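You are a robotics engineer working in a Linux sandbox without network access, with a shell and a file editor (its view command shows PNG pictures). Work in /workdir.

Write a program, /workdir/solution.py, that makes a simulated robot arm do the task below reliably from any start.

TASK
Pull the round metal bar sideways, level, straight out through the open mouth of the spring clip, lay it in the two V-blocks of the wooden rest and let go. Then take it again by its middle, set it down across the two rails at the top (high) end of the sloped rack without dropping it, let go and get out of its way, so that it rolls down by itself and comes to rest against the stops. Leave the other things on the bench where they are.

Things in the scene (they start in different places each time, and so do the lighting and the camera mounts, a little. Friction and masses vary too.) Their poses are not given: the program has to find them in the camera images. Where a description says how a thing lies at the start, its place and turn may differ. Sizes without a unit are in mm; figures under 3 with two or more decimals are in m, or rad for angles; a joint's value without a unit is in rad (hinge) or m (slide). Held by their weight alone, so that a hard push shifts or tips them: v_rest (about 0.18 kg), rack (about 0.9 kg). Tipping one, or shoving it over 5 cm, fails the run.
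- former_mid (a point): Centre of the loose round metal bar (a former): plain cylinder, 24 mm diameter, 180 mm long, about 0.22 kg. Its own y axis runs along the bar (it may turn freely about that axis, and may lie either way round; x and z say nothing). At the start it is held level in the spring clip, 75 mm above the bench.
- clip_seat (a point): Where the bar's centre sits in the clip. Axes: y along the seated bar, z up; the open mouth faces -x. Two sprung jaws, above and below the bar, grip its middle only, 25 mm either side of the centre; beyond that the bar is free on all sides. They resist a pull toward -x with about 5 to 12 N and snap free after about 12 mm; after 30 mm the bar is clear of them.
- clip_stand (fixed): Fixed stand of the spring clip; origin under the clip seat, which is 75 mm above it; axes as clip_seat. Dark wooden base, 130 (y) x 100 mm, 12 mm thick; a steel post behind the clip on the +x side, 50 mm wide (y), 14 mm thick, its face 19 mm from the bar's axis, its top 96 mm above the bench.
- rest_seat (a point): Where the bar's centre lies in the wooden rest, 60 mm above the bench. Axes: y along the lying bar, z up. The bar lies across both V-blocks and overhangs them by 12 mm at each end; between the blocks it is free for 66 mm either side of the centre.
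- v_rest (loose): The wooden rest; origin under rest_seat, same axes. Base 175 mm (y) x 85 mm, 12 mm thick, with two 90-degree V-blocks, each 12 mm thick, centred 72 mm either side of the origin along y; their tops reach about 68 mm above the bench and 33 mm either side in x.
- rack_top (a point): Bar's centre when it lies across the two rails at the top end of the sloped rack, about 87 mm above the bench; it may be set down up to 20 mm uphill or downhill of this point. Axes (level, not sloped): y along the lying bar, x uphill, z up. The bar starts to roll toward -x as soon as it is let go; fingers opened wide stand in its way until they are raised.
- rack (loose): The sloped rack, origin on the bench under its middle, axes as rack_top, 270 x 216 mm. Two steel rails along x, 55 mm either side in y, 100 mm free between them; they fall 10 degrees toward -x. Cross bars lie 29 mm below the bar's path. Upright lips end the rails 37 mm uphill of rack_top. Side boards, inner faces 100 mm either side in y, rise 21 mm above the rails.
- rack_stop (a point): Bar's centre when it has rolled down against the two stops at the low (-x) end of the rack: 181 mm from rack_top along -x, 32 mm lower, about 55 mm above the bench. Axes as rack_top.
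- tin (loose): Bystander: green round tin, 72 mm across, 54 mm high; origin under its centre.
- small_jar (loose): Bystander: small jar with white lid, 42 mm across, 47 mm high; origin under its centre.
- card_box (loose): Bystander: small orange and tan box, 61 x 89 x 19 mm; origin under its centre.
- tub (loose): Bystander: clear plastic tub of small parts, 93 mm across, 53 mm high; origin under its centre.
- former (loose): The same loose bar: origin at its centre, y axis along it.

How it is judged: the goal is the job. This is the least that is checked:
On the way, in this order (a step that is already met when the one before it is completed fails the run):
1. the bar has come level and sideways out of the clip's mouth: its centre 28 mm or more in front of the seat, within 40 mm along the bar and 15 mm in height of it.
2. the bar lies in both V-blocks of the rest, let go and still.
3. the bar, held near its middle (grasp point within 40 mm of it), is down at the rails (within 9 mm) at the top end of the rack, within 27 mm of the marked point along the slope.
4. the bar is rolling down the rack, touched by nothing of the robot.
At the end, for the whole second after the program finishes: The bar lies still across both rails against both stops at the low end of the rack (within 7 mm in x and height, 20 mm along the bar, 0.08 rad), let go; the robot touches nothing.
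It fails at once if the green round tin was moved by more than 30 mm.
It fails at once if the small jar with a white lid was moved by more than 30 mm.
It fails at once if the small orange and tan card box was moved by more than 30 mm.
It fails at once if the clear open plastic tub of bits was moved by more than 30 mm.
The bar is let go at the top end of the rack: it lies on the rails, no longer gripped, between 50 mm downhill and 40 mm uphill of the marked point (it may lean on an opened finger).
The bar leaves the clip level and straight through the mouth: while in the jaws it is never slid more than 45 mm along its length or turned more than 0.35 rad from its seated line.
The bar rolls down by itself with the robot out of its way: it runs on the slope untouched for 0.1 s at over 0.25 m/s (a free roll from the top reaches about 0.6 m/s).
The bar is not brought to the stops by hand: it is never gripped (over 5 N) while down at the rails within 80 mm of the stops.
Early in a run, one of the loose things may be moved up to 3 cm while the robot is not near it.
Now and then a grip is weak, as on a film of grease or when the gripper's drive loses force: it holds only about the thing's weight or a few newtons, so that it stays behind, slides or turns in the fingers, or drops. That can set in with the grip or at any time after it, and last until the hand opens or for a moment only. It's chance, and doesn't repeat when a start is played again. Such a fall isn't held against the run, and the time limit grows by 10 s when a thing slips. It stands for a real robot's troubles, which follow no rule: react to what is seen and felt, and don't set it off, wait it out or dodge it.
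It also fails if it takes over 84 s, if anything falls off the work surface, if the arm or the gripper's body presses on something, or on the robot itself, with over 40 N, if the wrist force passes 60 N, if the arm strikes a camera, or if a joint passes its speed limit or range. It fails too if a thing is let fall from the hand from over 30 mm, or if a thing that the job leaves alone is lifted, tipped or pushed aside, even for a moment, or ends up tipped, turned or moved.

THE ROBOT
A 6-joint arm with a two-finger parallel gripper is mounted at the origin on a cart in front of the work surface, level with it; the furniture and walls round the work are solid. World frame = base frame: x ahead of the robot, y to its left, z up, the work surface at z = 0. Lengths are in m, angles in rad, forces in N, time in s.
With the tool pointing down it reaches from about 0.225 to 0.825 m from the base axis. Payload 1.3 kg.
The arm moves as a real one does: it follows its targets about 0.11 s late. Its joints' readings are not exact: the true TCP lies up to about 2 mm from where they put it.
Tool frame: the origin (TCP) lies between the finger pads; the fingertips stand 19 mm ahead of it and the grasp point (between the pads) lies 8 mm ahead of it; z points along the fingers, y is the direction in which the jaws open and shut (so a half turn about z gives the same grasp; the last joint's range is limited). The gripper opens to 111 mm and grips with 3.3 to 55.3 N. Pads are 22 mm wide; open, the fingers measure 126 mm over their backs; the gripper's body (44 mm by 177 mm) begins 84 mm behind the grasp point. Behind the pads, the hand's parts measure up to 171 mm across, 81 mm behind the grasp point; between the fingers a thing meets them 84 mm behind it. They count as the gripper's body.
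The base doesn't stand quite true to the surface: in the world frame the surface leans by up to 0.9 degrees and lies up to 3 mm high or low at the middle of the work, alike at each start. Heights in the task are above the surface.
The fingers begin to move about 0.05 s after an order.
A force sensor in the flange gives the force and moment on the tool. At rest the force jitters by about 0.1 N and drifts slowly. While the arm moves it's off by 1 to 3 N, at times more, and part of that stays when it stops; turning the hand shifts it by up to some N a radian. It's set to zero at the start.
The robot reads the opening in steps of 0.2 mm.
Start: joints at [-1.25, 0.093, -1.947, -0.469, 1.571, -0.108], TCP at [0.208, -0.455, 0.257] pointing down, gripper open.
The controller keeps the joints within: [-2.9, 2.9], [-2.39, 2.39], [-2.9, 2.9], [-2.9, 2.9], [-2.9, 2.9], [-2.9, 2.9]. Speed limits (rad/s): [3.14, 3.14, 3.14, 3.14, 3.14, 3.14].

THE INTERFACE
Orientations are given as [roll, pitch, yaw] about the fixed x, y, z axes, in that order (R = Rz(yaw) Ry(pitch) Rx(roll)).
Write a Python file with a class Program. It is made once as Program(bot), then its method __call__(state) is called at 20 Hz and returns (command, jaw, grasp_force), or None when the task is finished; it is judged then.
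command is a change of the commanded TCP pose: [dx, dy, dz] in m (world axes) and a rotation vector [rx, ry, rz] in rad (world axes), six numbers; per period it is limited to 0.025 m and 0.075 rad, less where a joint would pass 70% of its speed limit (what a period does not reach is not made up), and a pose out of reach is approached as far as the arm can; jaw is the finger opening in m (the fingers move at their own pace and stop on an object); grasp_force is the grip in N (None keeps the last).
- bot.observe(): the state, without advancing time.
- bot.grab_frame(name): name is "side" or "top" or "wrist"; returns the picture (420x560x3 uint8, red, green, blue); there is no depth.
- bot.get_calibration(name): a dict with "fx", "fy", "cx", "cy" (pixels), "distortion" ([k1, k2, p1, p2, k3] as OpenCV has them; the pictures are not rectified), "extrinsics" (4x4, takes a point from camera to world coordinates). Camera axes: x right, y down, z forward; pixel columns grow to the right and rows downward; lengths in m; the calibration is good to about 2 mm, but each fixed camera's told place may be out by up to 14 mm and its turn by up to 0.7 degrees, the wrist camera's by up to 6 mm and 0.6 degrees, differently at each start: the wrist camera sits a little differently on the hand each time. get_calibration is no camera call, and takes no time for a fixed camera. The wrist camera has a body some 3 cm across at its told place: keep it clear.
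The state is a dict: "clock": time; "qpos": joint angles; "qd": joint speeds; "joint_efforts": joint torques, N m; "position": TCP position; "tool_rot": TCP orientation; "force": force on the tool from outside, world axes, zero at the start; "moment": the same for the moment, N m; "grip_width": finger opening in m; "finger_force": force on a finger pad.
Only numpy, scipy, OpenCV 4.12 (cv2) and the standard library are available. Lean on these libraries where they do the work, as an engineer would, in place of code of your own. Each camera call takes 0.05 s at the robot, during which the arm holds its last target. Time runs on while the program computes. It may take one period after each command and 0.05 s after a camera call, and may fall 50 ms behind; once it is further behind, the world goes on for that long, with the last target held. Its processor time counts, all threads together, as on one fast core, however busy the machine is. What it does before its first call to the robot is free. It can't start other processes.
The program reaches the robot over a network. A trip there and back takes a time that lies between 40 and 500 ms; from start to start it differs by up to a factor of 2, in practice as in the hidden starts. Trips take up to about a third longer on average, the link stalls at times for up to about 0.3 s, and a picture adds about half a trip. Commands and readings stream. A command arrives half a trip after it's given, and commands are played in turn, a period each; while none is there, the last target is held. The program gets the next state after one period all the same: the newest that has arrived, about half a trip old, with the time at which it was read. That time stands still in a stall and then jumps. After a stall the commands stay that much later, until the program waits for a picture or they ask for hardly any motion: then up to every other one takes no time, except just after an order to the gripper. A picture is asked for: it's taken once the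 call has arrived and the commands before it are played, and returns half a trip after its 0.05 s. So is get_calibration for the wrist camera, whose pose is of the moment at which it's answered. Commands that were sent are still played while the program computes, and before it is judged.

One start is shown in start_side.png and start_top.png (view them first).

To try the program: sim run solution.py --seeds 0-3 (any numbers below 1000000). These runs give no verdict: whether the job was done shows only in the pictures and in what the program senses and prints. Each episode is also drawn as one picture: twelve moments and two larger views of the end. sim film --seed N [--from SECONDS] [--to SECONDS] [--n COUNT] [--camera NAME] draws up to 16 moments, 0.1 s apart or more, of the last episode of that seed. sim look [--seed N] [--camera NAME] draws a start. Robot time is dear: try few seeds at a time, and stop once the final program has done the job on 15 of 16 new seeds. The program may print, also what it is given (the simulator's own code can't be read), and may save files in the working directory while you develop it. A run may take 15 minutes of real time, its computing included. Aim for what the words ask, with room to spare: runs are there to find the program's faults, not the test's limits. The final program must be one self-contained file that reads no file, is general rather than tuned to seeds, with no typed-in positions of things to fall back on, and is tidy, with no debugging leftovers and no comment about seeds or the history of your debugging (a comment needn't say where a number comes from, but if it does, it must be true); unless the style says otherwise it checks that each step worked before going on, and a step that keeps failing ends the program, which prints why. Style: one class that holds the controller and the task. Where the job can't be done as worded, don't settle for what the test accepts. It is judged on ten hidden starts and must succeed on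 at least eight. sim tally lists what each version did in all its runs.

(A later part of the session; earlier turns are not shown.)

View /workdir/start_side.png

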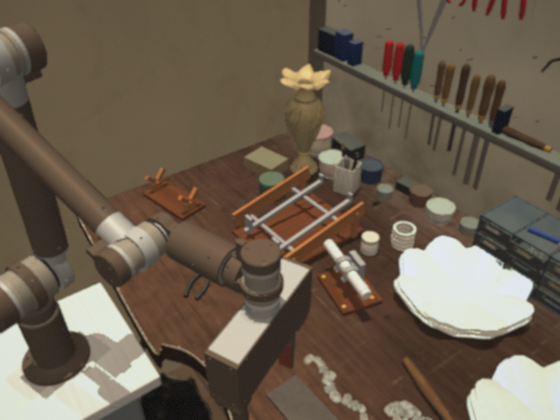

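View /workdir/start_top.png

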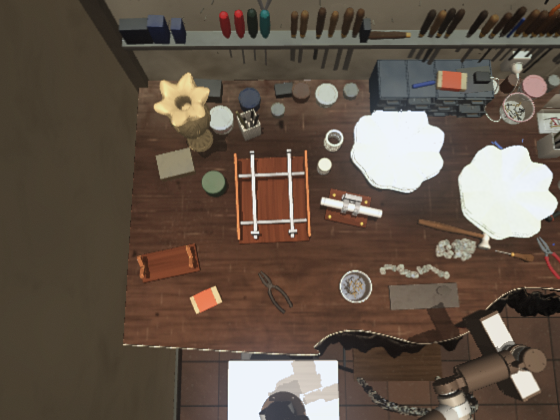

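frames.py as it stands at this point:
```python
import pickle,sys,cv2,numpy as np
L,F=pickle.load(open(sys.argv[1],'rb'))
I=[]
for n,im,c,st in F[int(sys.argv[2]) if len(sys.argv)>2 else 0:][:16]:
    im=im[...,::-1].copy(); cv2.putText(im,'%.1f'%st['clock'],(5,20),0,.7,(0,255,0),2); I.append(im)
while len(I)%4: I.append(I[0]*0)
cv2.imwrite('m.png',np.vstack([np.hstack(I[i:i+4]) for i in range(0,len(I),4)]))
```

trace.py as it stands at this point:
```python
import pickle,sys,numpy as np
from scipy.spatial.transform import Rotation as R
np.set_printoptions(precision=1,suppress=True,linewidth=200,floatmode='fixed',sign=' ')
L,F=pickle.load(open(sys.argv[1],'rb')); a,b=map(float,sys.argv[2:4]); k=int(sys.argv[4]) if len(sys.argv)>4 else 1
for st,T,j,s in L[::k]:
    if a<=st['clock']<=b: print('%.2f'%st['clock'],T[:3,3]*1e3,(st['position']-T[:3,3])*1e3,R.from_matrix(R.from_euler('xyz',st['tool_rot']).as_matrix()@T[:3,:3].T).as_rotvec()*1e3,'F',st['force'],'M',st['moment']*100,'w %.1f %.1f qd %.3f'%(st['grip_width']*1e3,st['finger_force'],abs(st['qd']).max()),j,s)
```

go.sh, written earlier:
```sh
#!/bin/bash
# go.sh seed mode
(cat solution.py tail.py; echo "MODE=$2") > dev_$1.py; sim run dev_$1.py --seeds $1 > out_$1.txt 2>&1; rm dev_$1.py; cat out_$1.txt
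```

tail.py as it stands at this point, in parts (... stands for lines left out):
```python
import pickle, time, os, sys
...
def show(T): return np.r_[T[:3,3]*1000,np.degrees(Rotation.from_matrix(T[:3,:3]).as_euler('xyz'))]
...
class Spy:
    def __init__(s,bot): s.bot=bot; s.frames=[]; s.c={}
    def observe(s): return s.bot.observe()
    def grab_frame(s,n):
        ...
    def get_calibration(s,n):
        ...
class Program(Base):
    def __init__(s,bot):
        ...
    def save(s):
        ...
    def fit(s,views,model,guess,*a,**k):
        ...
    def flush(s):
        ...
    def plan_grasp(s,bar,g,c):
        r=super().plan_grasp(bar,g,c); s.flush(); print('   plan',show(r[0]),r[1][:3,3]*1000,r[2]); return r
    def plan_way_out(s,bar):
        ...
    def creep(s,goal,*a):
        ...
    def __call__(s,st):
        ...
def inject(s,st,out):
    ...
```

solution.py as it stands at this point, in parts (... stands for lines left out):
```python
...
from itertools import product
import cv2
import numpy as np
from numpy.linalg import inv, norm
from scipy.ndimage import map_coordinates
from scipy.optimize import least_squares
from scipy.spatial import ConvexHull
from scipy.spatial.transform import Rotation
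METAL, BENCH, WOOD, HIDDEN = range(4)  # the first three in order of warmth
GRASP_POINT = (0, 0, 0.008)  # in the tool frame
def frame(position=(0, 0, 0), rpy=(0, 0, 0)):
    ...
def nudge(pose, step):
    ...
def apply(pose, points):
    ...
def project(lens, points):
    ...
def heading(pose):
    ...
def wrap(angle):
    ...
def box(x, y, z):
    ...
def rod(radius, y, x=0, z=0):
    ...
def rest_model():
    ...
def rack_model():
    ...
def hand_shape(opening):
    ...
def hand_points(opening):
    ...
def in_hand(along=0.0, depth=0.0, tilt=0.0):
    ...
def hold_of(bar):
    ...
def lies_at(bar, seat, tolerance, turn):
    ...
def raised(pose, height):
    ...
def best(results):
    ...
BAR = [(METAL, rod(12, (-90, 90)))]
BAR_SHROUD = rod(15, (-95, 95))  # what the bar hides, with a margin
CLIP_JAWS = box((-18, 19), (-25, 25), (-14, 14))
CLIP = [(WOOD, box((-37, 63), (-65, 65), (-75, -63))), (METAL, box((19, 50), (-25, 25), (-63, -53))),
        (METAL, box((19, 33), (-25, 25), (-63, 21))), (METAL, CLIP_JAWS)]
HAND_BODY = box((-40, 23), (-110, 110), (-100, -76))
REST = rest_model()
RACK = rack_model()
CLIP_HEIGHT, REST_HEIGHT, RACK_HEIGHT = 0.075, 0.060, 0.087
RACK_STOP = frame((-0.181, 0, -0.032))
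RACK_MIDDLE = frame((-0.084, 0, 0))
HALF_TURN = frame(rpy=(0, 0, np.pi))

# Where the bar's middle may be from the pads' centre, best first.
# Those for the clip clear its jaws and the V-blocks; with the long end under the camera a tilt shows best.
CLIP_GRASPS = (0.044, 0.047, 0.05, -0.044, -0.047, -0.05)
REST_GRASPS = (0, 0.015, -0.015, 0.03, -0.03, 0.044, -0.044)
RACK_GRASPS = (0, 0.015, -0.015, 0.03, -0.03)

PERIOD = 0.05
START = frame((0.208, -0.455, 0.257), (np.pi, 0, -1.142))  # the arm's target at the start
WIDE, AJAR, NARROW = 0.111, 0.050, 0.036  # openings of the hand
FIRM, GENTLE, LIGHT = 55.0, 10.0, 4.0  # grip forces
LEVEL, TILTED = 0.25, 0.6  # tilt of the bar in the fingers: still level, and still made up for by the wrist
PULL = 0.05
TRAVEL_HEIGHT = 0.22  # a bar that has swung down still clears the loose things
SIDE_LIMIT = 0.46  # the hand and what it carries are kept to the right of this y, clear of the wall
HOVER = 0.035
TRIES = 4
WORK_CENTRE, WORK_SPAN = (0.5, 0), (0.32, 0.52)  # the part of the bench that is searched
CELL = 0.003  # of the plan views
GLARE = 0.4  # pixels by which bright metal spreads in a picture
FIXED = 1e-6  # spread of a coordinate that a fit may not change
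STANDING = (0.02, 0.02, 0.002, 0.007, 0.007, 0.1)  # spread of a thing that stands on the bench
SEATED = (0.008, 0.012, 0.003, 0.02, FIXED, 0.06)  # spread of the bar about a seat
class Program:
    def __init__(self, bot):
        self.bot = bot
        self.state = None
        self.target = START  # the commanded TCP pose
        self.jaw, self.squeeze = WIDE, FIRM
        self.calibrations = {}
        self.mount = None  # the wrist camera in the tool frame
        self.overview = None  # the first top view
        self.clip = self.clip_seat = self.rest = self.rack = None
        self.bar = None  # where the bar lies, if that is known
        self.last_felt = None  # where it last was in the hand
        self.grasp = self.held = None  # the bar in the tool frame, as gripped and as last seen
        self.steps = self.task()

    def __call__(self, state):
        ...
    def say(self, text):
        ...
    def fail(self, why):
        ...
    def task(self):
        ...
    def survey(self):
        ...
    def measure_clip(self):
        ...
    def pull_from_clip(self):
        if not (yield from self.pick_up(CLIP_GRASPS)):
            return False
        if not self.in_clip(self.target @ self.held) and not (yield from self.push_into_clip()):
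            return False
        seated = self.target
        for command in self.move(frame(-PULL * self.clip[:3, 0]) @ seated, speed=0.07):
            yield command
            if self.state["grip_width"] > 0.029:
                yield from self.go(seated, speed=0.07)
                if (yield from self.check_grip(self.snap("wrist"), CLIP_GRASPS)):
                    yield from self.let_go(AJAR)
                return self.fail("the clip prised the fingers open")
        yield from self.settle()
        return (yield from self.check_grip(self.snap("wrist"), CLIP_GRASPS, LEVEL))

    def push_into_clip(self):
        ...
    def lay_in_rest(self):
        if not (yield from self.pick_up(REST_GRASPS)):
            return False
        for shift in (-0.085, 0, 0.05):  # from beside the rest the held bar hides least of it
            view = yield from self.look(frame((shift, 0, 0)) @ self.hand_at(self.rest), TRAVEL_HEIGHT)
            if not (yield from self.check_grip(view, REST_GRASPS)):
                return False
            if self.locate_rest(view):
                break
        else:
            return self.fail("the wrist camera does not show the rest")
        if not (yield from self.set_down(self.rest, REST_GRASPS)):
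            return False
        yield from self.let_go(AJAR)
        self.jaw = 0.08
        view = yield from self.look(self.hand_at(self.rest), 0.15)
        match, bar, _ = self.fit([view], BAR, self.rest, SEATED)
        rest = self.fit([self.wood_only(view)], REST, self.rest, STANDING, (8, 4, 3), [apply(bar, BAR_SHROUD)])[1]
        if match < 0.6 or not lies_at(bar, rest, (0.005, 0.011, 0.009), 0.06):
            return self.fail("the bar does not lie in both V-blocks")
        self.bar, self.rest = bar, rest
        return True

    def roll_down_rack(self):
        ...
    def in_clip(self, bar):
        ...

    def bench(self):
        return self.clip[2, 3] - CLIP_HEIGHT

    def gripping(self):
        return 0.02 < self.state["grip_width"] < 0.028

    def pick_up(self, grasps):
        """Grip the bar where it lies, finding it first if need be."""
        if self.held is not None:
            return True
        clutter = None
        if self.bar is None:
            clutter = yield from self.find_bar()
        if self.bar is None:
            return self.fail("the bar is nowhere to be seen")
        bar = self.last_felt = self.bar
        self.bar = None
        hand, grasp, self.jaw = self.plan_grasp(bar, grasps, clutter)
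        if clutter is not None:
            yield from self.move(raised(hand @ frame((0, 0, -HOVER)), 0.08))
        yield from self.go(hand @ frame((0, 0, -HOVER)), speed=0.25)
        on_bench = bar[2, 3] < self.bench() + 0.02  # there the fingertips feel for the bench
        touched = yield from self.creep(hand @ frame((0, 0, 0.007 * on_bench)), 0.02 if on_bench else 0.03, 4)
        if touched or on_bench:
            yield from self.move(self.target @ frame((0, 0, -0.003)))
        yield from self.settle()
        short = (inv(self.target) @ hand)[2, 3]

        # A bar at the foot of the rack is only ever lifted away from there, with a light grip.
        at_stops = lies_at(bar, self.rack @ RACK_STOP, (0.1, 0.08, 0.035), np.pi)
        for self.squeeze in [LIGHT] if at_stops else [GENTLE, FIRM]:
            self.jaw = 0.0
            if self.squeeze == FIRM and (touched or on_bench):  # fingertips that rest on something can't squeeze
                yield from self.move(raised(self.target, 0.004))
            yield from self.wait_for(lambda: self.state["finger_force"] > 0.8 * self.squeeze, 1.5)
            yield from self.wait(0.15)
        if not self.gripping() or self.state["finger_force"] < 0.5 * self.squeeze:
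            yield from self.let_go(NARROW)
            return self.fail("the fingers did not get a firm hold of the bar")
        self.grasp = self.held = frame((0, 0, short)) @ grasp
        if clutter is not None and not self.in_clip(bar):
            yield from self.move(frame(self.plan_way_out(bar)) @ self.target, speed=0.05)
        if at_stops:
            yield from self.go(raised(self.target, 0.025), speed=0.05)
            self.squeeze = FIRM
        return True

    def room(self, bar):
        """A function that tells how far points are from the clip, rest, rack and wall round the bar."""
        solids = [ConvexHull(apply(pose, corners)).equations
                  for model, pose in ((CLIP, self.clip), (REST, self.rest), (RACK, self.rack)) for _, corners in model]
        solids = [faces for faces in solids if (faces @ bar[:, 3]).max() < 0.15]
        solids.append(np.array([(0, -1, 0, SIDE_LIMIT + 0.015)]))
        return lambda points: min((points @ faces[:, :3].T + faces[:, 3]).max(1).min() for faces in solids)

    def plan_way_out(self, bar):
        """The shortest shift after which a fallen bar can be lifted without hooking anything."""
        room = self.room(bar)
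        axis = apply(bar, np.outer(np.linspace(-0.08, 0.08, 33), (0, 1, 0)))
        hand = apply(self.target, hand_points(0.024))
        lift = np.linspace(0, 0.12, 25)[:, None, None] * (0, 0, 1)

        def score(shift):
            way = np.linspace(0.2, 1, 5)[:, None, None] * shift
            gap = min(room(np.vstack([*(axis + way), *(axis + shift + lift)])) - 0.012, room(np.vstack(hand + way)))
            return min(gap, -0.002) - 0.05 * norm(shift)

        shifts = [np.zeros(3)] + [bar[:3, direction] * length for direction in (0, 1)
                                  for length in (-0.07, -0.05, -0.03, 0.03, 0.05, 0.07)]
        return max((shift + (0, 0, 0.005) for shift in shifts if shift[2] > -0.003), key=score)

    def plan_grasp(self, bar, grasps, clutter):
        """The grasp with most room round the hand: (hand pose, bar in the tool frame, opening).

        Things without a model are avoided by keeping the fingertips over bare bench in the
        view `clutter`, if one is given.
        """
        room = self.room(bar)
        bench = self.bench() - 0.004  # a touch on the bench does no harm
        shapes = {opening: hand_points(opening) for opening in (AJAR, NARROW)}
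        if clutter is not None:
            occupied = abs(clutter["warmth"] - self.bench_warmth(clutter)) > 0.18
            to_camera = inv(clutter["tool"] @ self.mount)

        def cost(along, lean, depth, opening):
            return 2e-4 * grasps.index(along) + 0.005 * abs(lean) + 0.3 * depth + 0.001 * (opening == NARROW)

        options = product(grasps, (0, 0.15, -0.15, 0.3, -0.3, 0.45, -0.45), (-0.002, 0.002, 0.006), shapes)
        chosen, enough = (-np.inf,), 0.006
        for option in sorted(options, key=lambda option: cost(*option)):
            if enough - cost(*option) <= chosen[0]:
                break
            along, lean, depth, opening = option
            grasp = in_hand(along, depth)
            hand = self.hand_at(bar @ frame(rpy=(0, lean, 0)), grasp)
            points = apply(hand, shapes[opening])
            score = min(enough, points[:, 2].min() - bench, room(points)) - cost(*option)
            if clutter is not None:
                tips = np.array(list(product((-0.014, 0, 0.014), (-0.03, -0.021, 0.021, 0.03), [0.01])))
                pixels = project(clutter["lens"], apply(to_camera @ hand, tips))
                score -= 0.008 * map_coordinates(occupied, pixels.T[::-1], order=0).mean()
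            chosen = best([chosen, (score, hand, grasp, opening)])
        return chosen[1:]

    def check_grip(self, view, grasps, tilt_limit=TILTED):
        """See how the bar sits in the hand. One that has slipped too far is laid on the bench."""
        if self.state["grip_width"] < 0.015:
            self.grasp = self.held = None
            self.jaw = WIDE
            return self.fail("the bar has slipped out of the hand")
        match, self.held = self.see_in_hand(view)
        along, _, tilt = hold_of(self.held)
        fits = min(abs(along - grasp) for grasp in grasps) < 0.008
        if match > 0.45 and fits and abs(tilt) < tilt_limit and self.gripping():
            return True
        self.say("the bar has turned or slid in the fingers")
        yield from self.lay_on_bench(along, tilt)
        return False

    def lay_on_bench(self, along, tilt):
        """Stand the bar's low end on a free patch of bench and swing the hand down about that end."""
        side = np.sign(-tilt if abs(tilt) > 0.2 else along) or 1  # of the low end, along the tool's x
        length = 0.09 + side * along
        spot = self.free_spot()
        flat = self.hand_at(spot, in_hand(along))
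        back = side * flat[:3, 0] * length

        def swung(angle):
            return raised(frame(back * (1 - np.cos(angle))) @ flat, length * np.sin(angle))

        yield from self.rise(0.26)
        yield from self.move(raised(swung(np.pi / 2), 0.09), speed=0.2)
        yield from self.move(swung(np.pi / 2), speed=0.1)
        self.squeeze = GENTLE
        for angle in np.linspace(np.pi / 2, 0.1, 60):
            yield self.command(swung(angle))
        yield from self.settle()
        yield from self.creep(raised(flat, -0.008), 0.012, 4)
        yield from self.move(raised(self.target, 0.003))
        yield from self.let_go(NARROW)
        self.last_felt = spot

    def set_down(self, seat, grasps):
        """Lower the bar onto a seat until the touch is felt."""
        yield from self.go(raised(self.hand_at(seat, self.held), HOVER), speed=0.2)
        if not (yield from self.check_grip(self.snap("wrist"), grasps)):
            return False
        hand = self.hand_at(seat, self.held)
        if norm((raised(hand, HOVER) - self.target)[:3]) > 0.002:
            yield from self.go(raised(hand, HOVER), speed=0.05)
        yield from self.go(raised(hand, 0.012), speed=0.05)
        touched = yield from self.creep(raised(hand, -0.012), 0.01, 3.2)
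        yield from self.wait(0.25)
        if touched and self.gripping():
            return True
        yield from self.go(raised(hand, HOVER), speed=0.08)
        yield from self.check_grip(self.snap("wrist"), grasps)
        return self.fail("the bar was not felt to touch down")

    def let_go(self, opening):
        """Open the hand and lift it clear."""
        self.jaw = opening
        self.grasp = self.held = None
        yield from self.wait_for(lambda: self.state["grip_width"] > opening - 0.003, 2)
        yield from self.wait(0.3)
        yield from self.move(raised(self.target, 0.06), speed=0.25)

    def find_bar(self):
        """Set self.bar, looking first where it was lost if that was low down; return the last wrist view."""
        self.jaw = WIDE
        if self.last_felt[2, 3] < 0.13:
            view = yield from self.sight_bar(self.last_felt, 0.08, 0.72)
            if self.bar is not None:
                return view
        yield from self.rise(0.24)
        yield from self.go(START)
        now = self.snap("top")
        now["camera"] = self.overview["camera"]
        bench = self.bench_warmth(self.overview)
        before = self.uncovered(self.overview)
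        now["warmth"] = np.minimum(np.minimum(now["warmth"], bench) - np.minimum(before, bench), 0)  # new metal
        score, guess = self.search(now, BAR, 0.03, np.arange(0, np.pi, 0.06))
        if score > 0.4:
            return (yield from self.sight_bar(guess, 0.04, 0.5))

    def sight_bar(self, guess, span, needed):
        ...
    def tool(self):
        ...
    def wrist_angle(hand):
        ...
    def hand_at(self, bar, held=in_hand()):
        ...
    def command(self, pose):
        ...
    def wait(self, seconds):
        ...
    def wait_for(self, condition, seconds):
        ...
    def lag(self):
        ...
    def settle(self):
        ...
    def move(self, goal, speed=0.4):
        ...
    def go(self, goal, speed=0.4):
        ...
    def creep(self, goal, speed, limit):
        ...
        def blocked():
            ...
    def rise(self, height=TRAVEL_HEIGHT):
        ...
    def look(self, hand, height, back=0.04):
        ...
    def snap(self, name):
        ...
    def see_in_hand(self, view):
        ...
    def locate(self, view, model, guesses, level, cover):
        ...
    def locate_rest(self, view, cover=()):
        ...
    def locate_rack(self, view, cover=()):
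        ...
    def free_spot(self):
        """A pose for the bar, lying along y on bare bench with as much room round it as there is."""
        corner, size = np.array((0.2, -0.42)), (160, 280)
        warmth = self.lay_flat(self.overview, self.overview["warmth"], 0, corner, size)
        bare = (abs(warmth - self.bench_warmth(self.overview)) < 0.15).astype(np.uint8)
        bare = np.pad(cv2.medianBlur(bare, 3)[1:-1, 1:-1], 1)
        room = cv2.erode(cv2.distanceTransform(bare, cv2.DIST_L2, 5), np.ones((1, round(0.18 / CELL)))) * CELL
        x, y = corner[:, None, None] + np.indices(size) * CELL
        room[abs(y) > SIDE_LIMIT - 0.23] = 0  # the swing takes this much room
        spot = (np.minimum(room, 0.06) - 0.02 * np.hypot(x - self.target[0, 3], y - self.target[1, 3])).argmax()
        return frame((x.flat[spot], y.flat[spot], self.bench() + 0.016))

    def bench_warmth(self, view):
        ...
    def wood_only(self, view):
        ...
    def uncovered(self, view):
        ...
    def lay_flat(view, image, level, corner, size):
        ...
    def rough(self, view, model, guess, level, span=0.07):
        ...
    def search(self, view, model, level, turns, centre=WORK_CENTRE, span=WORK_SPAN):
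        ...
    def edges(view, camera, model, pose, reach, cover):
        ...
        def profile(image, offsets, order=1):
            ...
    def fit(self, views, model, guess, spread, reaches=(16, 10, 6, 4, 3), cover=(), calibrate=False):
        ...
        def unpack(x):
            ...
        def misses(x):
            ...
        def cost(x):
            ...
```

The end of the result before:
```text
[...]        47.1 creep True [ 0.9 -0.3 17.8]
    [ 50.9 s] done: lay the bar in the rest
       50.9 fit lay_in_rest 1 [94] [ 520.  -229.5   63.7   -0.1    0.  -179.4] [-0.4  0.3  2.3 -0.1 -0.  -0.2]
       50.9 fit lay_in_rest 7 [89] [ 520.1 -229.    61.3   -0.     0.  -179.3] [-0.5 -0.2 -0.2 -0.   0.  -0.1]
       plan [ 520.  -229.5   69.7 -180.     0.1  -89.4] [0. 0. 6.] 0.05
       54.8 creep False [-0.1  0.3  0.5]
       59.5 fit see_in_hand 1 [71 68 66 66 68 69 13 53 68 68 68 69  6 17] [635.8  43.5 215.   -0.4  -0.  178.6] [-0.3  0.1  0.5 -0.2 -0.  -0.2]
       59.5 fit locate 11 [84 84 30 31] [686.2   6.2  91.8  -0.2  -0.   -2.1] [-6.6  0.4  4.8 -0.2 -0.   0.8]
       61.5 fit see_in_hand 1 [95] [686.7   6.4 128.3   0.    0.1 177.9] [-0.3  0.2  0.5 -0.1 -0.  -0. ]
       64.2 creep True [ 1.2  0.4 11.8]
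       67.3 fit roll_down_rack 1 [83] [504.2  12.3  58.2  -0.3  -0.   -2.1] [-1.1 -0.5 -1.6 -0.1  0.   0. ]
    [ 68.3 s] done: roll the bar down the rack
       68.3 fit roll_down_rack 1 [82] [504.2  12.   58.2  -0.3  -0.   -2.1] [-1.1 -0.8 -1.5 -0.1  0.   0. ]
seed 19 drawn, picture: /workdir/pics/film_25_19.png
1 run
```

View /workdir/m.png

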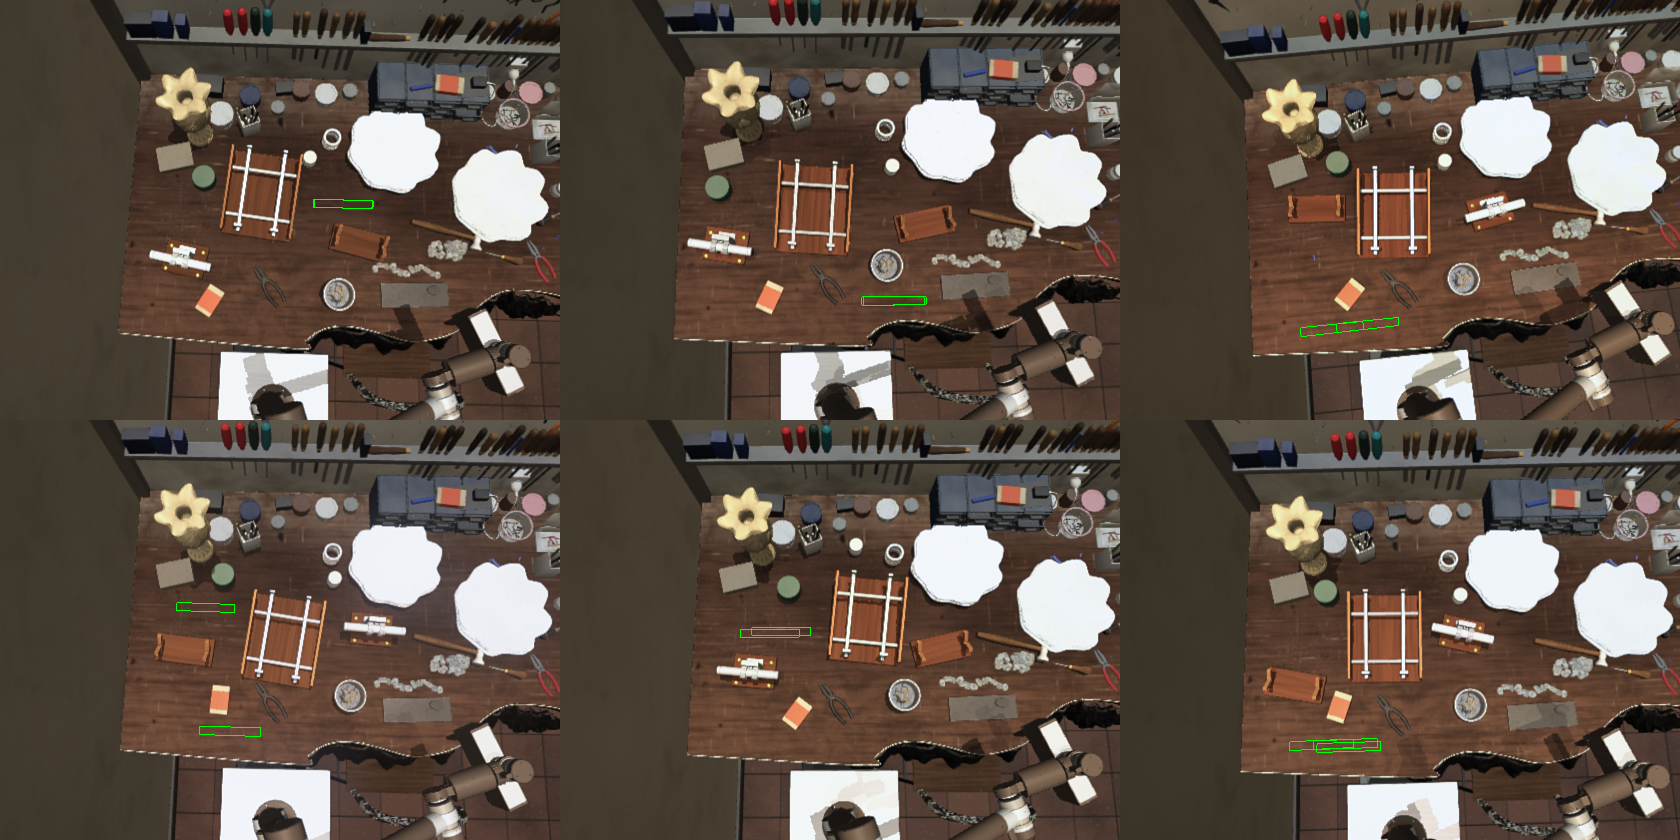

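```bash
cd /workdir; python3 frames.py d/r485_342.pkl 3; python3 trace.py d/r485_342.pkl 19.3 23 3; echo; python3 trace.py d/r509_281.pkl 33 36 3; sim film --seed 18 --from 19 --to 22.5 --n 6 --camera wrist
```

View /workdir/m.png

```text
19.38 [ 425.0 -280.6   40.3] [-1.6  0.6  5.3] [ 0.5 -0.2  0.2] F [ 4.7 -3.4  1.0] M [  0.9  15.5  19.0] w 50.1 0.0 qd 0.067 0.05 55.0
19.52 [ 425.9 -280.7   37.4] [-1.5  0.5  5.3] [ 0.2 -0.2  0.2] F [ 5.1 -3.2  0.7] M [-0.6 15.8 18.2] w 50.1 0.0 qd 0.066 0.05 55.0
19.68 [ 426.8 -280.7   34.5] [-1.6  0.5  5.3] [ 0.1 -0.1  0.1] F [ 4.3 -3.6  0.8] M [-1.3 16.3 20.2] w 50.1 0.0 qd 0.068 0.05 55.0
19.82 [ 427.7 -280.8   31.7] [-1.6  0.3  5.7] [-0.6 -0.5 -1.5] F [ 2.5 -1.5  4.6] M [ 21.3  45.4  20.2] w 50.1 1.8 qd 0.070 0.05 55.0
19.98 [ 425.4 -280.6   39.1] [ 1.0 -0.2 -2.5] [-4.6 -3.1 -6.0] F [-5.8  4.6 18.9] M [ 117.5  174.0   25.0] w 50.1 9.1 qd 0.083 0.05 55.0
20.12 [ 425.2 -280.6   39.8] [ 1.2 -0.1 -3.1] [-3.5 -2.1 -5.0] F [-1.5  1.4 12.2] M [  70.7  113.0   21.5] w 50.1 5.7 qd 0.087 0.05 55.0
20.27 [ 425.2 -280.6   39.8] [ 0.9  0.2 -2.5] [-0.9  1.5 -0.3] F [ 4.0 -2.6  3.0] M [  1.9  25.5  18.5] w 50.1 1.1 qd 0.047 0.05 55.0
20.43 [ 425.2 -280.6   39.8] [ 0.7  0.4 -2.1] [ 0.3  2.1  3.9] F [ 5.0 -3.3  0.8] M [-2.0 16.6 18.3] w 50.1 0.0 qd 0.022 0.05 55.0
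20.57 [ 425.2 -280.6   39.8] [ 1.1  0.2 -0.5] [-1.1  0.0  4.1] F [ 5.0 -2.9  0.9] M [-2.0 16.1 17.3] w 50.1 0.0 qd 0.019 0.0 10.0
20.73 [ 425.2 -280.6   39.8] [ 1.2  0.1  0.6] [-1.8 -1.3  2.9] F [ 5.1 -3.0  0.8] M [  0.8  14.5  17.3] w 50.1 0.0 qd 0.016 0.0 10.0
20.88 [ 425.2 -280.6   39.8] [ 0.7  0.6  0.6] [-0.7 -0.7  2.3] F [ 4.9 -2.8  0.7] M [-0.8 14.4 18.8] w 34.1 0.0 qd 0.015 0.0 10.0
21.02 [ 425.2 -280.6   39.8] [ 0.1  0.3  0.5] [-0.1 -0.3  0.4] F [ 5.0 -3.1  0.2] M [  1.4  11.9  18.5] w 21.2 9.1 qd 0.003 0.0 10.0
21.18 [ 425.2 -280.6   42.8] [ 0.1  0.3 -2.5] [ 0.2 -0.4  0.4] F [ 5.4 -3.1  0.4] M [-2.0  9.0 17.4] w 21.2 9.1 qd 0.002 0.0 55.0
21.32 [ 425.2 -280.6   43.8] [-0.0  0.4 -3.4] [ 1.6  0.0 -1.7] F [ 5.7 -3.1 -0.5] M [-5.7  4.6 16.6] w 19.6 49.8 qd 0.061 0.0 55.0
21.48 [ 425.2 -280.6   43.8] [-0.7  0.7 -0.9] [ 0.8  2.5  1.0] F [ 5.1 -3.4 -1.8] M [-7.7 24.8 15.8] w 19.6 50.2 qd 0.145 0.036 55.0
21.62 [ 425.2 -280.6   43.8] [-0.8  0.6 -0.3] [-2.2  3.1  8.4] F [ 4.9 -3.4 -2.1] M [-11.2  29.5  20.5] w 19.6 50.2 qd 0.031 0.036 55.0
21.77 [ 425.2 -280.6   43.8] [ 0.0  0.7  0.9] [-0.3 -1.3  4.1] F [ 5.2 -3.1 -0.1] M [  0.2  17.8  20.4] w 33.3 0.0 qd 0.063 0.036 55.0
21.93 [ 425.2 -280.6   43.8] [ 0.1  0.6  1.0] [-0.2 -1.5  2.4] F [ 5.0 -3.1  0.3] M [-1.3 15.5 18.7] w 36.0 0.0 qd 0.040 0.036 55.0
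22.07 [ 425.2 -280.6   45.1] [ 0.1  0.5 -0.1] [-0.3 -1.9  1.4] F [ 4.9 -3.3  0.9] M [-3.2 15.5 19.1] w 36.0 0.0 qd 0.021 0.036 55.0
22.23 [ 425.2 -280.6   61.4] [  0.1   0.5 -16.4] [ 0.0 -1.9  0.9] F [ 5.1 -3.4  1.0] M [-1.4 12.3 17.6] w 36.0 0.0 qd 0.012 0.036 55.0
22.38 [ 425.2 -280.6   86.3] [ -0.3   0.8 -36.5] [ 2.0  0.2  0.6] F [ 4.8 -2.1  0.1] M [-1.6 16.2 17.8] w 36.0 0.0 qd 0.300 0.036 55.0
22.52 [ 425.2 -280.6  102.6] [ -1.0   1.5 -33.5] [ 2.7  0.8  0.6] F [ 4.8 -2.9  0.8] M [-0.2 14.5 17.8] w 36.0 0.0 qd 0.543 0.036 55.0
22.68 [ 425.2 -280.6  109.2] [ -1.2   1.8 -17.0] [ 1.7 -0.3  0.7] F [ 4.8 -3.0  1.0] M [-0.6 13.5 18.0] w 36.0 0.0 qd 0.432 0.111 55.0
22.82 [ 425.2 -280.6  130.9] [ -1.2   1.7 -27.3] [ 1.8 -0.2  0.7] F [ 4.8 -3.3  0.8] M [-1.5 14.2 18.4] w 38.6 0.0 qd 0.211 0.111 55.0
22.98 [ 425.2 -280.6  148.6] [ -1.5   1.8 -34.0] [ 4.3  3.3  0.4] F [ 4.6 -2.3  0.5] M [-2.0 16.0 18.5] w 59.6 0.0 qd 0.470 0.111 55.0

33.11 [ 254.7  199.1   17.0] [-0.4  0.7  4.6] [ 0.0 -0.0  1.5] F [ 1.2  0.1  0.6] M [ 1.1  4.1 -0.9] w 50.1 0.0 qd 0.135 0.05 10.0
33.26 [ 254.7  199.1   16.0] [-0.2  0.6  2.6] [ 0.5  0.2  0.6] F [ 1.7  0.2  0.6] M [ 2.0  6.2 -1.9] w 50.1 0.0 qd 0.132 0.05 10.0
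33.41 [ 254.7  199.1   16.0] [-0.2  0.3  0.6] [ 0.2  0.5  0.1] F [ 1.1  0.0  0.7] M [ 4.3  5.9 -0.7] w 50.1 0.0 qd 0.031 0.05 10.0
33.56 [ 254.7  199.1   18.3] [-0.1  0.3 -1.8] [ 0.3  0.1 -0.1] F [ 0.9 -0.2  0.7] M [ 2.7  4.2  1.0] w 50.1 0.0 qd 0.007 0.05 10.0
33.71 [ 254.7  199.1   19.0] [-0.4  0.0 -2.7] [-0.9  2.0 -0.2] F [ 1.4  0.4  0.3] M [ 5.1  4.6 -0.8] w 50.1 0.0 qd 0.139 0.05 10.0
33.86 [ 254.7  199.1   19.0] [-1.4 -0.1 -1.4] [-0.8  5.1 -0.1] F [ 1.1  0.2  0.1] M [ 3.2  6.5 -2.1] w 50.1 0.0 qd 0.034 0.05 10.0
34.01 [ 254.7  199.1   19.0] [-1.0 -0.1 -0.5] [-0.5  3.4 -0.1] F [ 1.4  0.1  0.3] M [ 0.8  3.9 -2.1] w 50.1 0.0 qd 0.018 0.0 10.0
34.16 [ 254.7  199.1   19.0] [-0.8 -0.0  0.0] [-0.3  2.0 -0.1] F [ 1.3  0.1  0.3] M [ 1.3  4.8 -1.5] w 41.4 0.0 qd 0.009 0.0 10.0
34.31 [ 254.7  199.1   19.0] [-0.6 -0.2  0.3] [-0.9  0.9  2.7] F [ 1.0 -0.2  0.4] M [ 5.4 -0.4  1.9] w 23.6 10.0 qd 0.015 0.0 10.0
34.46 [ 254.7  199.1   20.0] [-0.6 -0.2 -0.7] [-1.0  0.9  2.6] F [ 0.9  0.0 -0.5] M [ 3.2 -1.2  0.9] w 23.6 10.0 qd 0.006 0.0 55.0
34.61 [ 254.7  199.1   23.0] [-1.0 -0.4 -3.6] [-1.7  2.7  1.4] F [ 1.5  0.0 -1.8] M [ 7.0 -2.2 -0.6] w 23.0 54.9 qd 0.130 0.0 55.0
34.76 [ 254.7  199.1   23.0] [-1.1 -0.1 -0.3] [-0.8  1.7 -3.8] F [ 1.0  0.3 -1.4] M [ 1.5  3.4 -2.8] w 23.6 16.5 qd 0.076 0.0 55.0
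34.91 [ 254.7  199.1   23.0] [-0.7 -0.0  0.3] [-0.6  1.1 -6.9] F [ 0.8 -0.5 -1.5] M [ 1.2  3.3 -0.9] w 23.6 15.6 qd 0.021 0.036 55.0
35.06 [ 254.7  199.1   23.0] [-0.0  0.4  0.7] [ 0.9 -0.7 -4.0] F [ 0.6  0.0  0.2] M [ 1.5  4.9 -1.8] w 34.5 0.0 qd 0.016 0.036 55.0
35.21 [ 254.7  199.1   23.0] [ 0.1  0.4  0.7] [ 0.7 -0.9 -2.2] F [ 1.1 -0.0  0.2] M [ 1.8  3.8 -0.7] w 36.0 0.0 qd 0.009 0.036 55.0
35.35 [ 254.7  199.1   24.3] [ 0.0  0.4 -0.5] [ 0.6 -0.8 -1.2] F [ 1.0 -0.0  0.4] M [ 3.5  3.8  0.2] w 36.0 0.0 qd 0.005 0.036 55.0
35.51 [ 254.7  199.1   40.6] [ -0.4   0.1 -16.9] [-0.3  1.7 -1.0] F [ 1.0  0.0 -0.2] M [ 3.1  2.6  1.4] w 36.0 0.0 qd 0.169 0.036 55.0
35.66 [ 254.7  199.1   65.5] [ -0.8  -0.1 -31.8] [-1.6  3.5 -0.8] F [ 1.3 -0.2 -0.6] M [ 3.0  3.1 -2.3] w 36.0 0.0 qd 0.824 0.036 55.0
35.81 [ 254.7  199.1   81.8] [ -0.5   0.1 -25.3] [-0.4  1.6 -0.8] F [ 0.6  0.6 -0.6] M [ 1.8  3.7 -3.1] w 36.0 0.0 qd 1.078 0.036 55.0
35.96 [ 254.7  199.1   88.4] [ -0.3   0.2 -11.1] [ 1.3 -1.5 -0.6] F [ 1.2 -0.1  0.9] M [-0.1  2.1 -2.9] w 36.0 0.0 qd 0.588 0.111 55.0
picture: /workdir/pics/part_2_18.png
```

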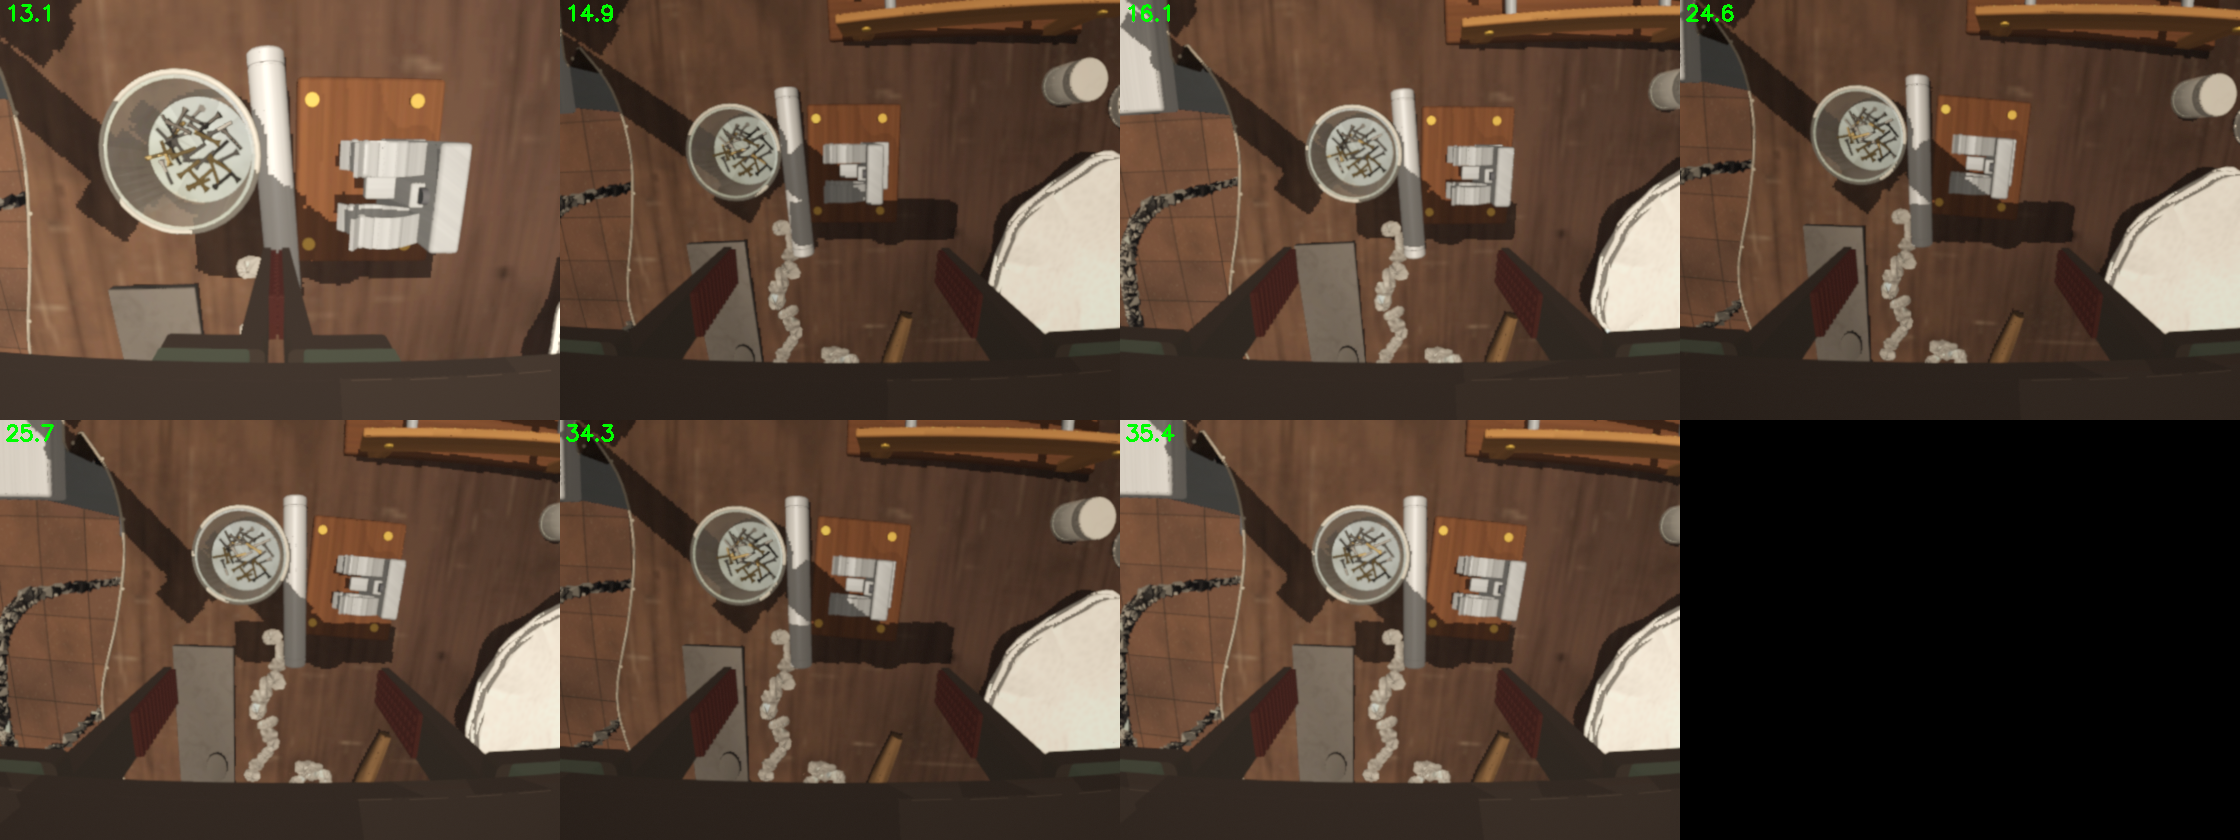

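```bash
cd /workdir; python3 - <<'E'
s=open('solution.py').read()
def rep(a,b,n=1):
    global s
    assert s.count(a)==n,(a,s.count(a)); s=s.replace(a,b)
def cut(a,b,new):
    global s
    i=s.index(a); j=s.index(b,i); s=s[:i]+new+s[j:]
cut("    def pick_up(","    def room(",'''    def pick_up(self, grasps):
        """Grip the bar where it lies, finding it first if need be."""
        if self.held is not None:
            return True
        clutter = None
        if self.bar is None:
            clutter = yield from self.find_bar()
        if self.bar is None:
            return self.fail("the bar is nowhere to be seen")
        bar = self.last_felt = self.bar
        self.bar = None
        hand, (along, depth), self.jaw = self.plan_grasp(bar, grasps, clutter)
        above = hand @ frame((0, 0, -HOVER))
        if clutter is not None:
            yield from self.move(raised(above, 0.08))
        yield from self.go(above, speed=0.25)
        feel = 0.007 if bar[2, 3] < self.bench() + 0.02 else 0  # the fingertips feel for the bench
        touched = yield from self.creep(hand @ frame((0, 0, feel)), 0.03 if clutter is None else 0.02, 4)
        if (touched or feel) and (inv(self.target) @ hand)[2, 3] < 0.002:
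            yield from self.move(self.target @ frame((0, 0, -0.003)))
        yield from self.settle()

        # A bar at the foot of the rack is only ever lifted away from there, with a light grip.
        at_stops = lies_at(bar, self.rack @ RACK_STOP, (0.1, 0.08, 0.035), np.pi)
        if not (yield from self.close([LIGHT] if at_stops else [GENTLE, FIRM])):
            self.missed.append(hand)
            yield from self.let_go(NARROW)
            return self.fail("the fingers did not get a firm hold of the bar")
        self.grasp = self.held = in_hand(along, depth + (inv(self.target) @ hand)[2, 3])
        if clutter is not None and not self.in_clip(bar):
            yield from self.move(frame(self.plan_way_out(bar)) @ self.target, speed=0.05)
        if at_stops:
            yield from self.go(raised(self.target, 0.025), speed=0.05)
            self.squeeze = FIRM
        if along not in grasps:
            self.say("only the bar's end could be reached")
            yield from self.lay_on_bench(along, 0)
            return (yield from self.pick_up(grasps))
        return True

    def close(self, forces):
        """Close on the bar with each force in turn; a grip that feels weak is made anew, once."""
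        for last in (False, True):
            for force in forces:
                self.jaw, self.squeeze = 0.0, force
                yield from self.wait_for(lambda: self.state["finger_force"] > 0.8 * force, 1.2)
                yield from self.wait(0.15)
            firm = self.state["finger_force"] > 0.5 * self.squeeze
            if firm or last or not self.gripping():
                return firm and self.gripping()
            self.say("the grip is weak")
            yield from self.open(NARROW)

''')
cut("    def plan_grasp(","    def check_grip(",'''    def plan_grasp(self, bar, grasps, clutter):
        """The grasp with most room round the hand: (hand pose, (along, depth), opening).

        Things without a model are avoided by keeping the fingertips over bare bench in the
        view `clutter`, which is given for a fallen bar. Scores and costs are in metres of room.
        """
        room, enough = self.room(bar), 0.006
        bench = self.bench() - 0.004  # a touch on the bench does no harm
        shapes = {opening: hand_points(opening) for opening in (AJAR, NARROW)}
        if clutter is not None:
            occupied = (abs(clutter["warmth"] - self.bench_warmth(clutter)) > 0.18).astype(np.uint8)

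        def cost(option):
            along, lean, depth, opening = option
            place = 2e-4 * grasps.index(along) if along in grasps else 0.008
            return place + 0.005 * abs(lean) + 0.3 * depth + 0.001 * (opening == NARROW)

        places = grasps if clutter is None else grasps + END_GRASPS
        options = product(places, (0, 0.15, -0.15, 0.3, -0.3, 0.45, -0.45), (-0.002, 0.002, 0.006), shapes)
        chosen = (-np.inf,)
        for option in sorted(options, key=cost):
            if enough - cost(option) <= chosen[0]:
                break
            along, lean, depth, opening = option
            hand = self.hand_at(bar @ frame(rpy=(0, lean, 0)), in_hand(along, depth))
            points = apply(hand, shapes[opening])
            score = min(enough, points[:, 2].min() - bench, room(points)) - cost(option)
            if clutter is not None:
                tips = points[shapes[opening][:, 2] > 0.018]
                pixels = project(clutter["lens"], apply(inv(clutter["camera"]), tips))
                score -= 0.008 * map_coordinates(occupied, pixels.T[::-1], order=0).mean()
                score -= sum(0.012 * np.exp(-norm((hand - miss)[:3, 2:] * (0.06, 1)) / 0.03) for miss in self.missed)
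            chosen = best([chosen, (score, hand, (along, depth), opening)])
        return chosen[1:]

''')
cut("    def let_go(","    def find_bar(",'''    def open(self, opening):
        self.jaw = opening
        self.grasp = self.held = None
        yield from self.wait_for(lambda: self.state["grip_width"] > opening - 0.003, 2)
        yield from self.wait(0.3)

    def let_go(self, opening):
        """Open the hand and lift it clear."""
        yield from self.open(opening)
        yield from self.move(raised(self.target, 0.06), speed=0.25)

''')
rep("""                if (yield from self.check_grip(self.snap("wrist"), CLIP_GRASPS)):
                    yield from self.let_go(AJAR)
""","""                yield from self.let_go(AJAR)
""")
rep("RACK_GRASPS = (0, 0.015, -0.015, 0.03, -0.03)\n","RACK_GRASPS = (0, 0.015, -0.015, 0.03, -0.03)\nEND_GRASPS = (0.06, -0.06, 0.076, -0.076)  # only to bring a fallen bar out into the open\n")
rep("        self.grasp = self.held = None  # the bar in","        self.missed = []  # hand poses that failed to grip it\n        self.grasp = self.held = None  # the bar in")
rep("raised(hand, 0.012)","raised(hand, 0.014)")
rep("""        yield from self.move(swung(np.pi / 2), speed=0.1)
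        self.squeeze = GENTLE
""","""        yield from self.move(raised(swung(np.pi / 2), 0.015), speed=0.1)
        self.squeeze = GENTLE  # so that the bar can turn in the fingers
        yield from self.move(swung(np.pi / 2), speed=0.1)
""")
rep("room[abs(y) > SIDE_LIMIT - 0.23] = 0  # the swing takes this much room\n        spot = (np.minimum(room, 0.06) - 0.02 * np.hypot(x - self.target[0, 3], y - self.target[1, 3])).argmax()",
"""room[abs(y) > SIDE_LIMIT - 0.25] = 0  # the swing takes this much room
        room = np.minimum(room, 0.06) - 0.2 * np.maximum(0.3 - x, 0)  # better away from the front edge
        spot = (room - 0.02 * np.hypot(x - self.target[0, 3], y - self.target[1, 3])).argmax()""")
rep("np.array((0.2, -0.42)), (160, 280)","np.array((0.2, -0.42)), (140, 280)")
open('solution.py','w').write(s)
t=open('tail.py').read()
t=t.replace("r[1][:3,3]*1000","np.array(r[1])*1000")
open('tail.py','w').write(t)
E
./go.sh 18 "(1,0.012,'drop',0.3)"; ./go.sh 20 "(1,0.012,'drop',0.3)"; ./go.sh 21 "(2,0.012,'drop',0.3)"
```

```text
seed 18: ran (61.77 s, 1.99 s of it while the program computed)
  peaks (forces smoothed over 0.04 s; joint_speed as a share of its limit): {'wrist_N': 25.95, 'joint_speed': 0.54}
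  printed:
    d/r485_342.pkl
    [  8.1 s] done: measure the clip
       8.1 fit measure_clip 5 [90 46] [ 479.1 -228.5   75.2   -0.1    0.3   -1.2] [ 1.9 -5.9  0.2 -0.1  0.3  0.1]
       8.1 fit measure_clip 1 [100] [ 479.2 -226.2   78.    -0.3    0.3   -1.2] [ 0.   2.3  2.8 -0.2  0.   0. ]
       plan [ 478.3 -273.1   84.2 -179.7    0.3   88.8] [47. -2.] 0.05
       11.1 creep False [-0.1  0.2  0.6]
       INJECT (1, 0.012, 'drop', 0.3) 12.8417 [ 462.7 -270.7   79.7]
       13.0 finger force 0.7 width 24.6
    [ 13.9 s] the bar has slipped out of the hand
       17.0 fit sight_bar 1 [91 91 91 91 91 91 91 92 91] [ 428.1 -236.3   19.    -2.5    1.     3.7] [  7.1  25.7 -50.3  17.5  -0.8   5.1]
       plan [ 428.4 -282.9   30.6  163.8    2.5   93.8] [47.  2.] 0.05
       20.8 creep True [-3.6  0.3 12.8]
       way out [0. 0. 5.]
       25.6 fit see_in_hand 1 [90 90 91 90 81 88 23 66 78 81 82 79 11 11] [ 428.8 -236.6  115.6    0.1    0.3   -1.1] [-0.3  4.6  1.5  0.3 -0.   0.1]
       29.2 creep False [1.5 4.2 0.2]
    [ 32.6 s] done: pull the bar from the clip
       32.6 fit see_in_hand 1 [94] [ 428.7 -227.2   80.9   -0.2    0.3   -1. ] [-0.4 -0.   2.  -0.1  0.   0.1]
       37.4 fit see_in_hand 1 [100] [439.7 335.7 205.8  -0.2   0.   13.8] [-0.3 -0.   1.8 -0.2  0.   0.1]
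       37.4 fit locate 7 [99 99] [ 529.   335.7   58.2    0.     0.  -165.7] [-2.4 -2.5 -1.8  0.   0.  -1.1]
       39.1 fit see_in_hand 1 [97] [528.8 336.2  96.7   0.2  -0.1  14.4] [-0.3 -0.   2.7  0.2 -0.   0.1]
       41.8 creep True [ 1.   0.9 13.1]
    [ 44.1 s] done: lay the bar in the rest
       44.1 fit lay_in_rest 1 [98] [ 528.8  338.    60.3    0.     0.  -165.2] [-0.4 -2.3  2.  -0.   0.   0.4]
       44.1 fit lay_in_rest 7 [95] [ 529.3  336.7   58.6    0.1    0.1 -165.2] [-0.5 -0.9  0.3  0.   0.   0.4]
       plan [528.8 338.   66.3 180.    0.  104.8] [ 0. -2.] 0.05
       46.8 creep False [ 0.1 -0.1  0.5]
       51.5 fit see_in_hand 1 [97] [582.3 -20.8 215.5   0.4  -0.    3.2] [-0.2 -0.4  0.9  0.4  0.  -0.1]
       51.5 fit locate 11 [73 73 27 27] [681.8  15.3  90.9  -0.1  -0.    2. ] [-4.8  0.5  3.9 -0.1 -0.   0.4]
       53.3 fit see_in_hand 1 [96] [681.8  15.2 126.4  -0.1  -0.1   1.8] [-0.1 -0.1 -0.2 -0.  -0.  -0.1]
       56.2 creep True [ 1.4  0.7 12.1]
       59.3 fit roll_down_rack 1 [82] [497.5   8.7  57.8   0.1  -0.    2. ] [-3.5 -0.2 -1.   0.1 -0.   0. ]
    [ 60.4 s] done: roll the bar down the rack
       60.4 fit roll_down_rack 1 [81] [497.5   8.7  57.9   0.1  -0.    2. ] [-3.4 -0.2 -0.9  0.1  0.  -0. ]
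seed 18 drawn, picture: /workdir/pics/film_26_18.png
1 run
seed 20: ran (65.29 s, 1.87 s of it while the program computed)
  peaks (forces smoothed over 0.04 s; joint_speed as a share of its limit): {'wrist_N': 7.91, 'joint_speed': 0.42}
  printed:
    d/r503_290.pkl
    [  8.8 s] done: measure the clip
       8.8 fit measure_clip 5 [88 39] [502.7 253.3  74.4  -0.2   0.6   0.7] [-1.7  1.9 -0.6 -0.2  0.6  0.2]
       8.8 fit measure_clip 1 [99] [502.7 248.4  76.2   0.3   0.6   0.7] [-0.  -4.9  1.7  0.5 -0.   0. ]
       plan [502.2 295.4  82.4 179.4   0.3 -89.3] [47. -2.] 0.05
       11.4 creep False [-0.2  0.4  0.6]
    [ 13.5 s] the grip is weak
       INJECT (1, 0.012, 'drop', 0.3) 15.3417 [491.1 293.6  79.1]
       15.5 finger force 0.0 width 25.5
    [ 16.4 s] the bar has slipped out of the hand
       19.1 fit sight_bar 1 [98 98 98 99 98 98 99 99 98] [ 469.4  247.9   27.1    1.6   -0.  -178.4] [  0.3   0.1 -17.9   1.6  -0.    0.8]
       plan [ 469.8  204.    34.3 -171.4   -1.6  -88.4] [-44.  -2.] 0.05
       23.2 creep False [-0.3  0.1  0.4]
    [ 25.4 s] the grip is weak
       way out [0. 0. 5.]
       30.1 fit see_in_hand 1 [100] [ 452.8  252.8  110.7    0.    -0.5 -179.4] [-0.1  0.2 -1.7 -0.2 -0.  -0. ]
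       33.5 creep False [ 1.  -0.7  2.1]
    [ 36.8 s] done: pull the bar from the clip
       36.8 fit see_in_hand 1 [100] [ 452.8  252.4   75.8    0.2   -0.6 -179.4] [-0.1  0.4 -1.4 -0.1 -0.  -0. ]
       40.5 fit see_in_hand 1 [74 76 76 50 59 52 18 24 44 61 71 44 19 20] [ 377.3 -194.8  212.4    0.2   -0.  -162.9] [-0.1  0.3 -2.   0.2  0.  -0. ]
       40.5 fit locate 7 [90 90] [ 483.8 -290.1   60.7    0.    -0.1   16.7] [-0.3  2.6  0.7  0.  -0.1 -0.4]
       43.0 fit see_in_hand 1 [99] [ 483.9 -290.2   94.9   -0.2    0.1 -163.3] [-0.   0.3 -1.5 -0.2 -0.  -0. ]
       45.0 creep True [ 0.6 -1.  19.7]
    [ 47.8 s] done: lay the bar in the rest
       47.8 fit lay_in_rest 1 [98] [ 483.7 -291.5   64.     0.2   -0.1   16.9] [-0.5 -1.4  3.2  0.1 -0.   0.2]
       47.8 fit lay_in_rest 7 [94] [ 483.7 -290.6   61.9    0.1   -0.2   16.9] [-0.3 -0.4  1.2  0.1 -0.1  0.2]
       plan [ 483.7 -291.6   70.  -179.9    0.2  -73.1] [ 0. -2.] 0.05
       50.3 creep False [-0.2  0.1  0.6]
       54.8 fit see_in_hand 1 [97] [542.3  35.6 215.9   0.4   0.  177.6] [-0.1  0.5  1.3  0.2 -0.   0.1]
       54.8 fit locate 11 [27 28 74 74] [639.7  -0.3  91.6   0.1   0.1  -3.5] [-4.  -3.9  4.6  0.1  0.1 -1.1]
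       56.6 fit see_in_hand 1 [98] [639.8  -1.8 128.   -0.1  -0.1 176.5] [-0.1  0.6  0.8 -0.   0.   0.2]
       59.5 creep True [ 1.3  0.5 12.1]
       62.9 fit roll_down_rack 1 [81] [456.7  10.5  58.2  -0.    0.1  -3.5] [-2.4 -0.6 -1.7 -0.1  0.   0. ]
    [ 63.9 s] done: roll the bar down the rack
       63.9 fit roll_down_rack 1 [81] [456.7  10.4  58.1  -0.    0.1  -3.5] [-2.3 -0.7 -1.7 -0.1  0.   0. ]
seed 20 drawn, picture: /workdir/pics/film_27_20.png
1 run
seed 21: ran (23.15 s, 1.31 s of it while the program computed)
  peaks (forces smoothed over 0.04 s; joint_speed as a share of its limit): {'wrist_N': 1.84, 'joint_speed': 0.43}
  printed:
    d/r212_279.pkl
    [  6.4 s] the wrist camera does not show the clip
       6.4 fit measure_clip 5 [20 13] [ 194.9 -255.7   73.9   -0.     0.  -177.7] [-7.  -7.8 -1.1 -0.   0.  -7.8]
    [ 11.4 s] the wrist camera does not show the clip
       11.4 fit measure_clip 5 [17 13] [ 211.2 -232.9   75.2   -0.    -0.   176.1] [-0.7 -4.7  0.2 -0.  -0.  -2. ]
    [ 16.4 s] the wrist camera does not show the clip
       16.4 fit measure_clip 5 [21 12] [ 194.9 -255.6   73.9    0.    -0.  -177.8] [-7.  -7.8 -1.1  0.  -0.  -8. ]
    [ 21.5 s] the wrist camera does not show the clip
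    [ 21.5 s] giving up: could not measure the clip in 4 tries
       21.5 fit measure_clip 5 [17 13] [ 211.4 -233.1   75.    -0.     0.   175.8] [-0.8 -4.5  0.  -0.   0.  -2.3]
seed 21 drawn, picture: /workdir/pics/film_28_21.png
1 run
```

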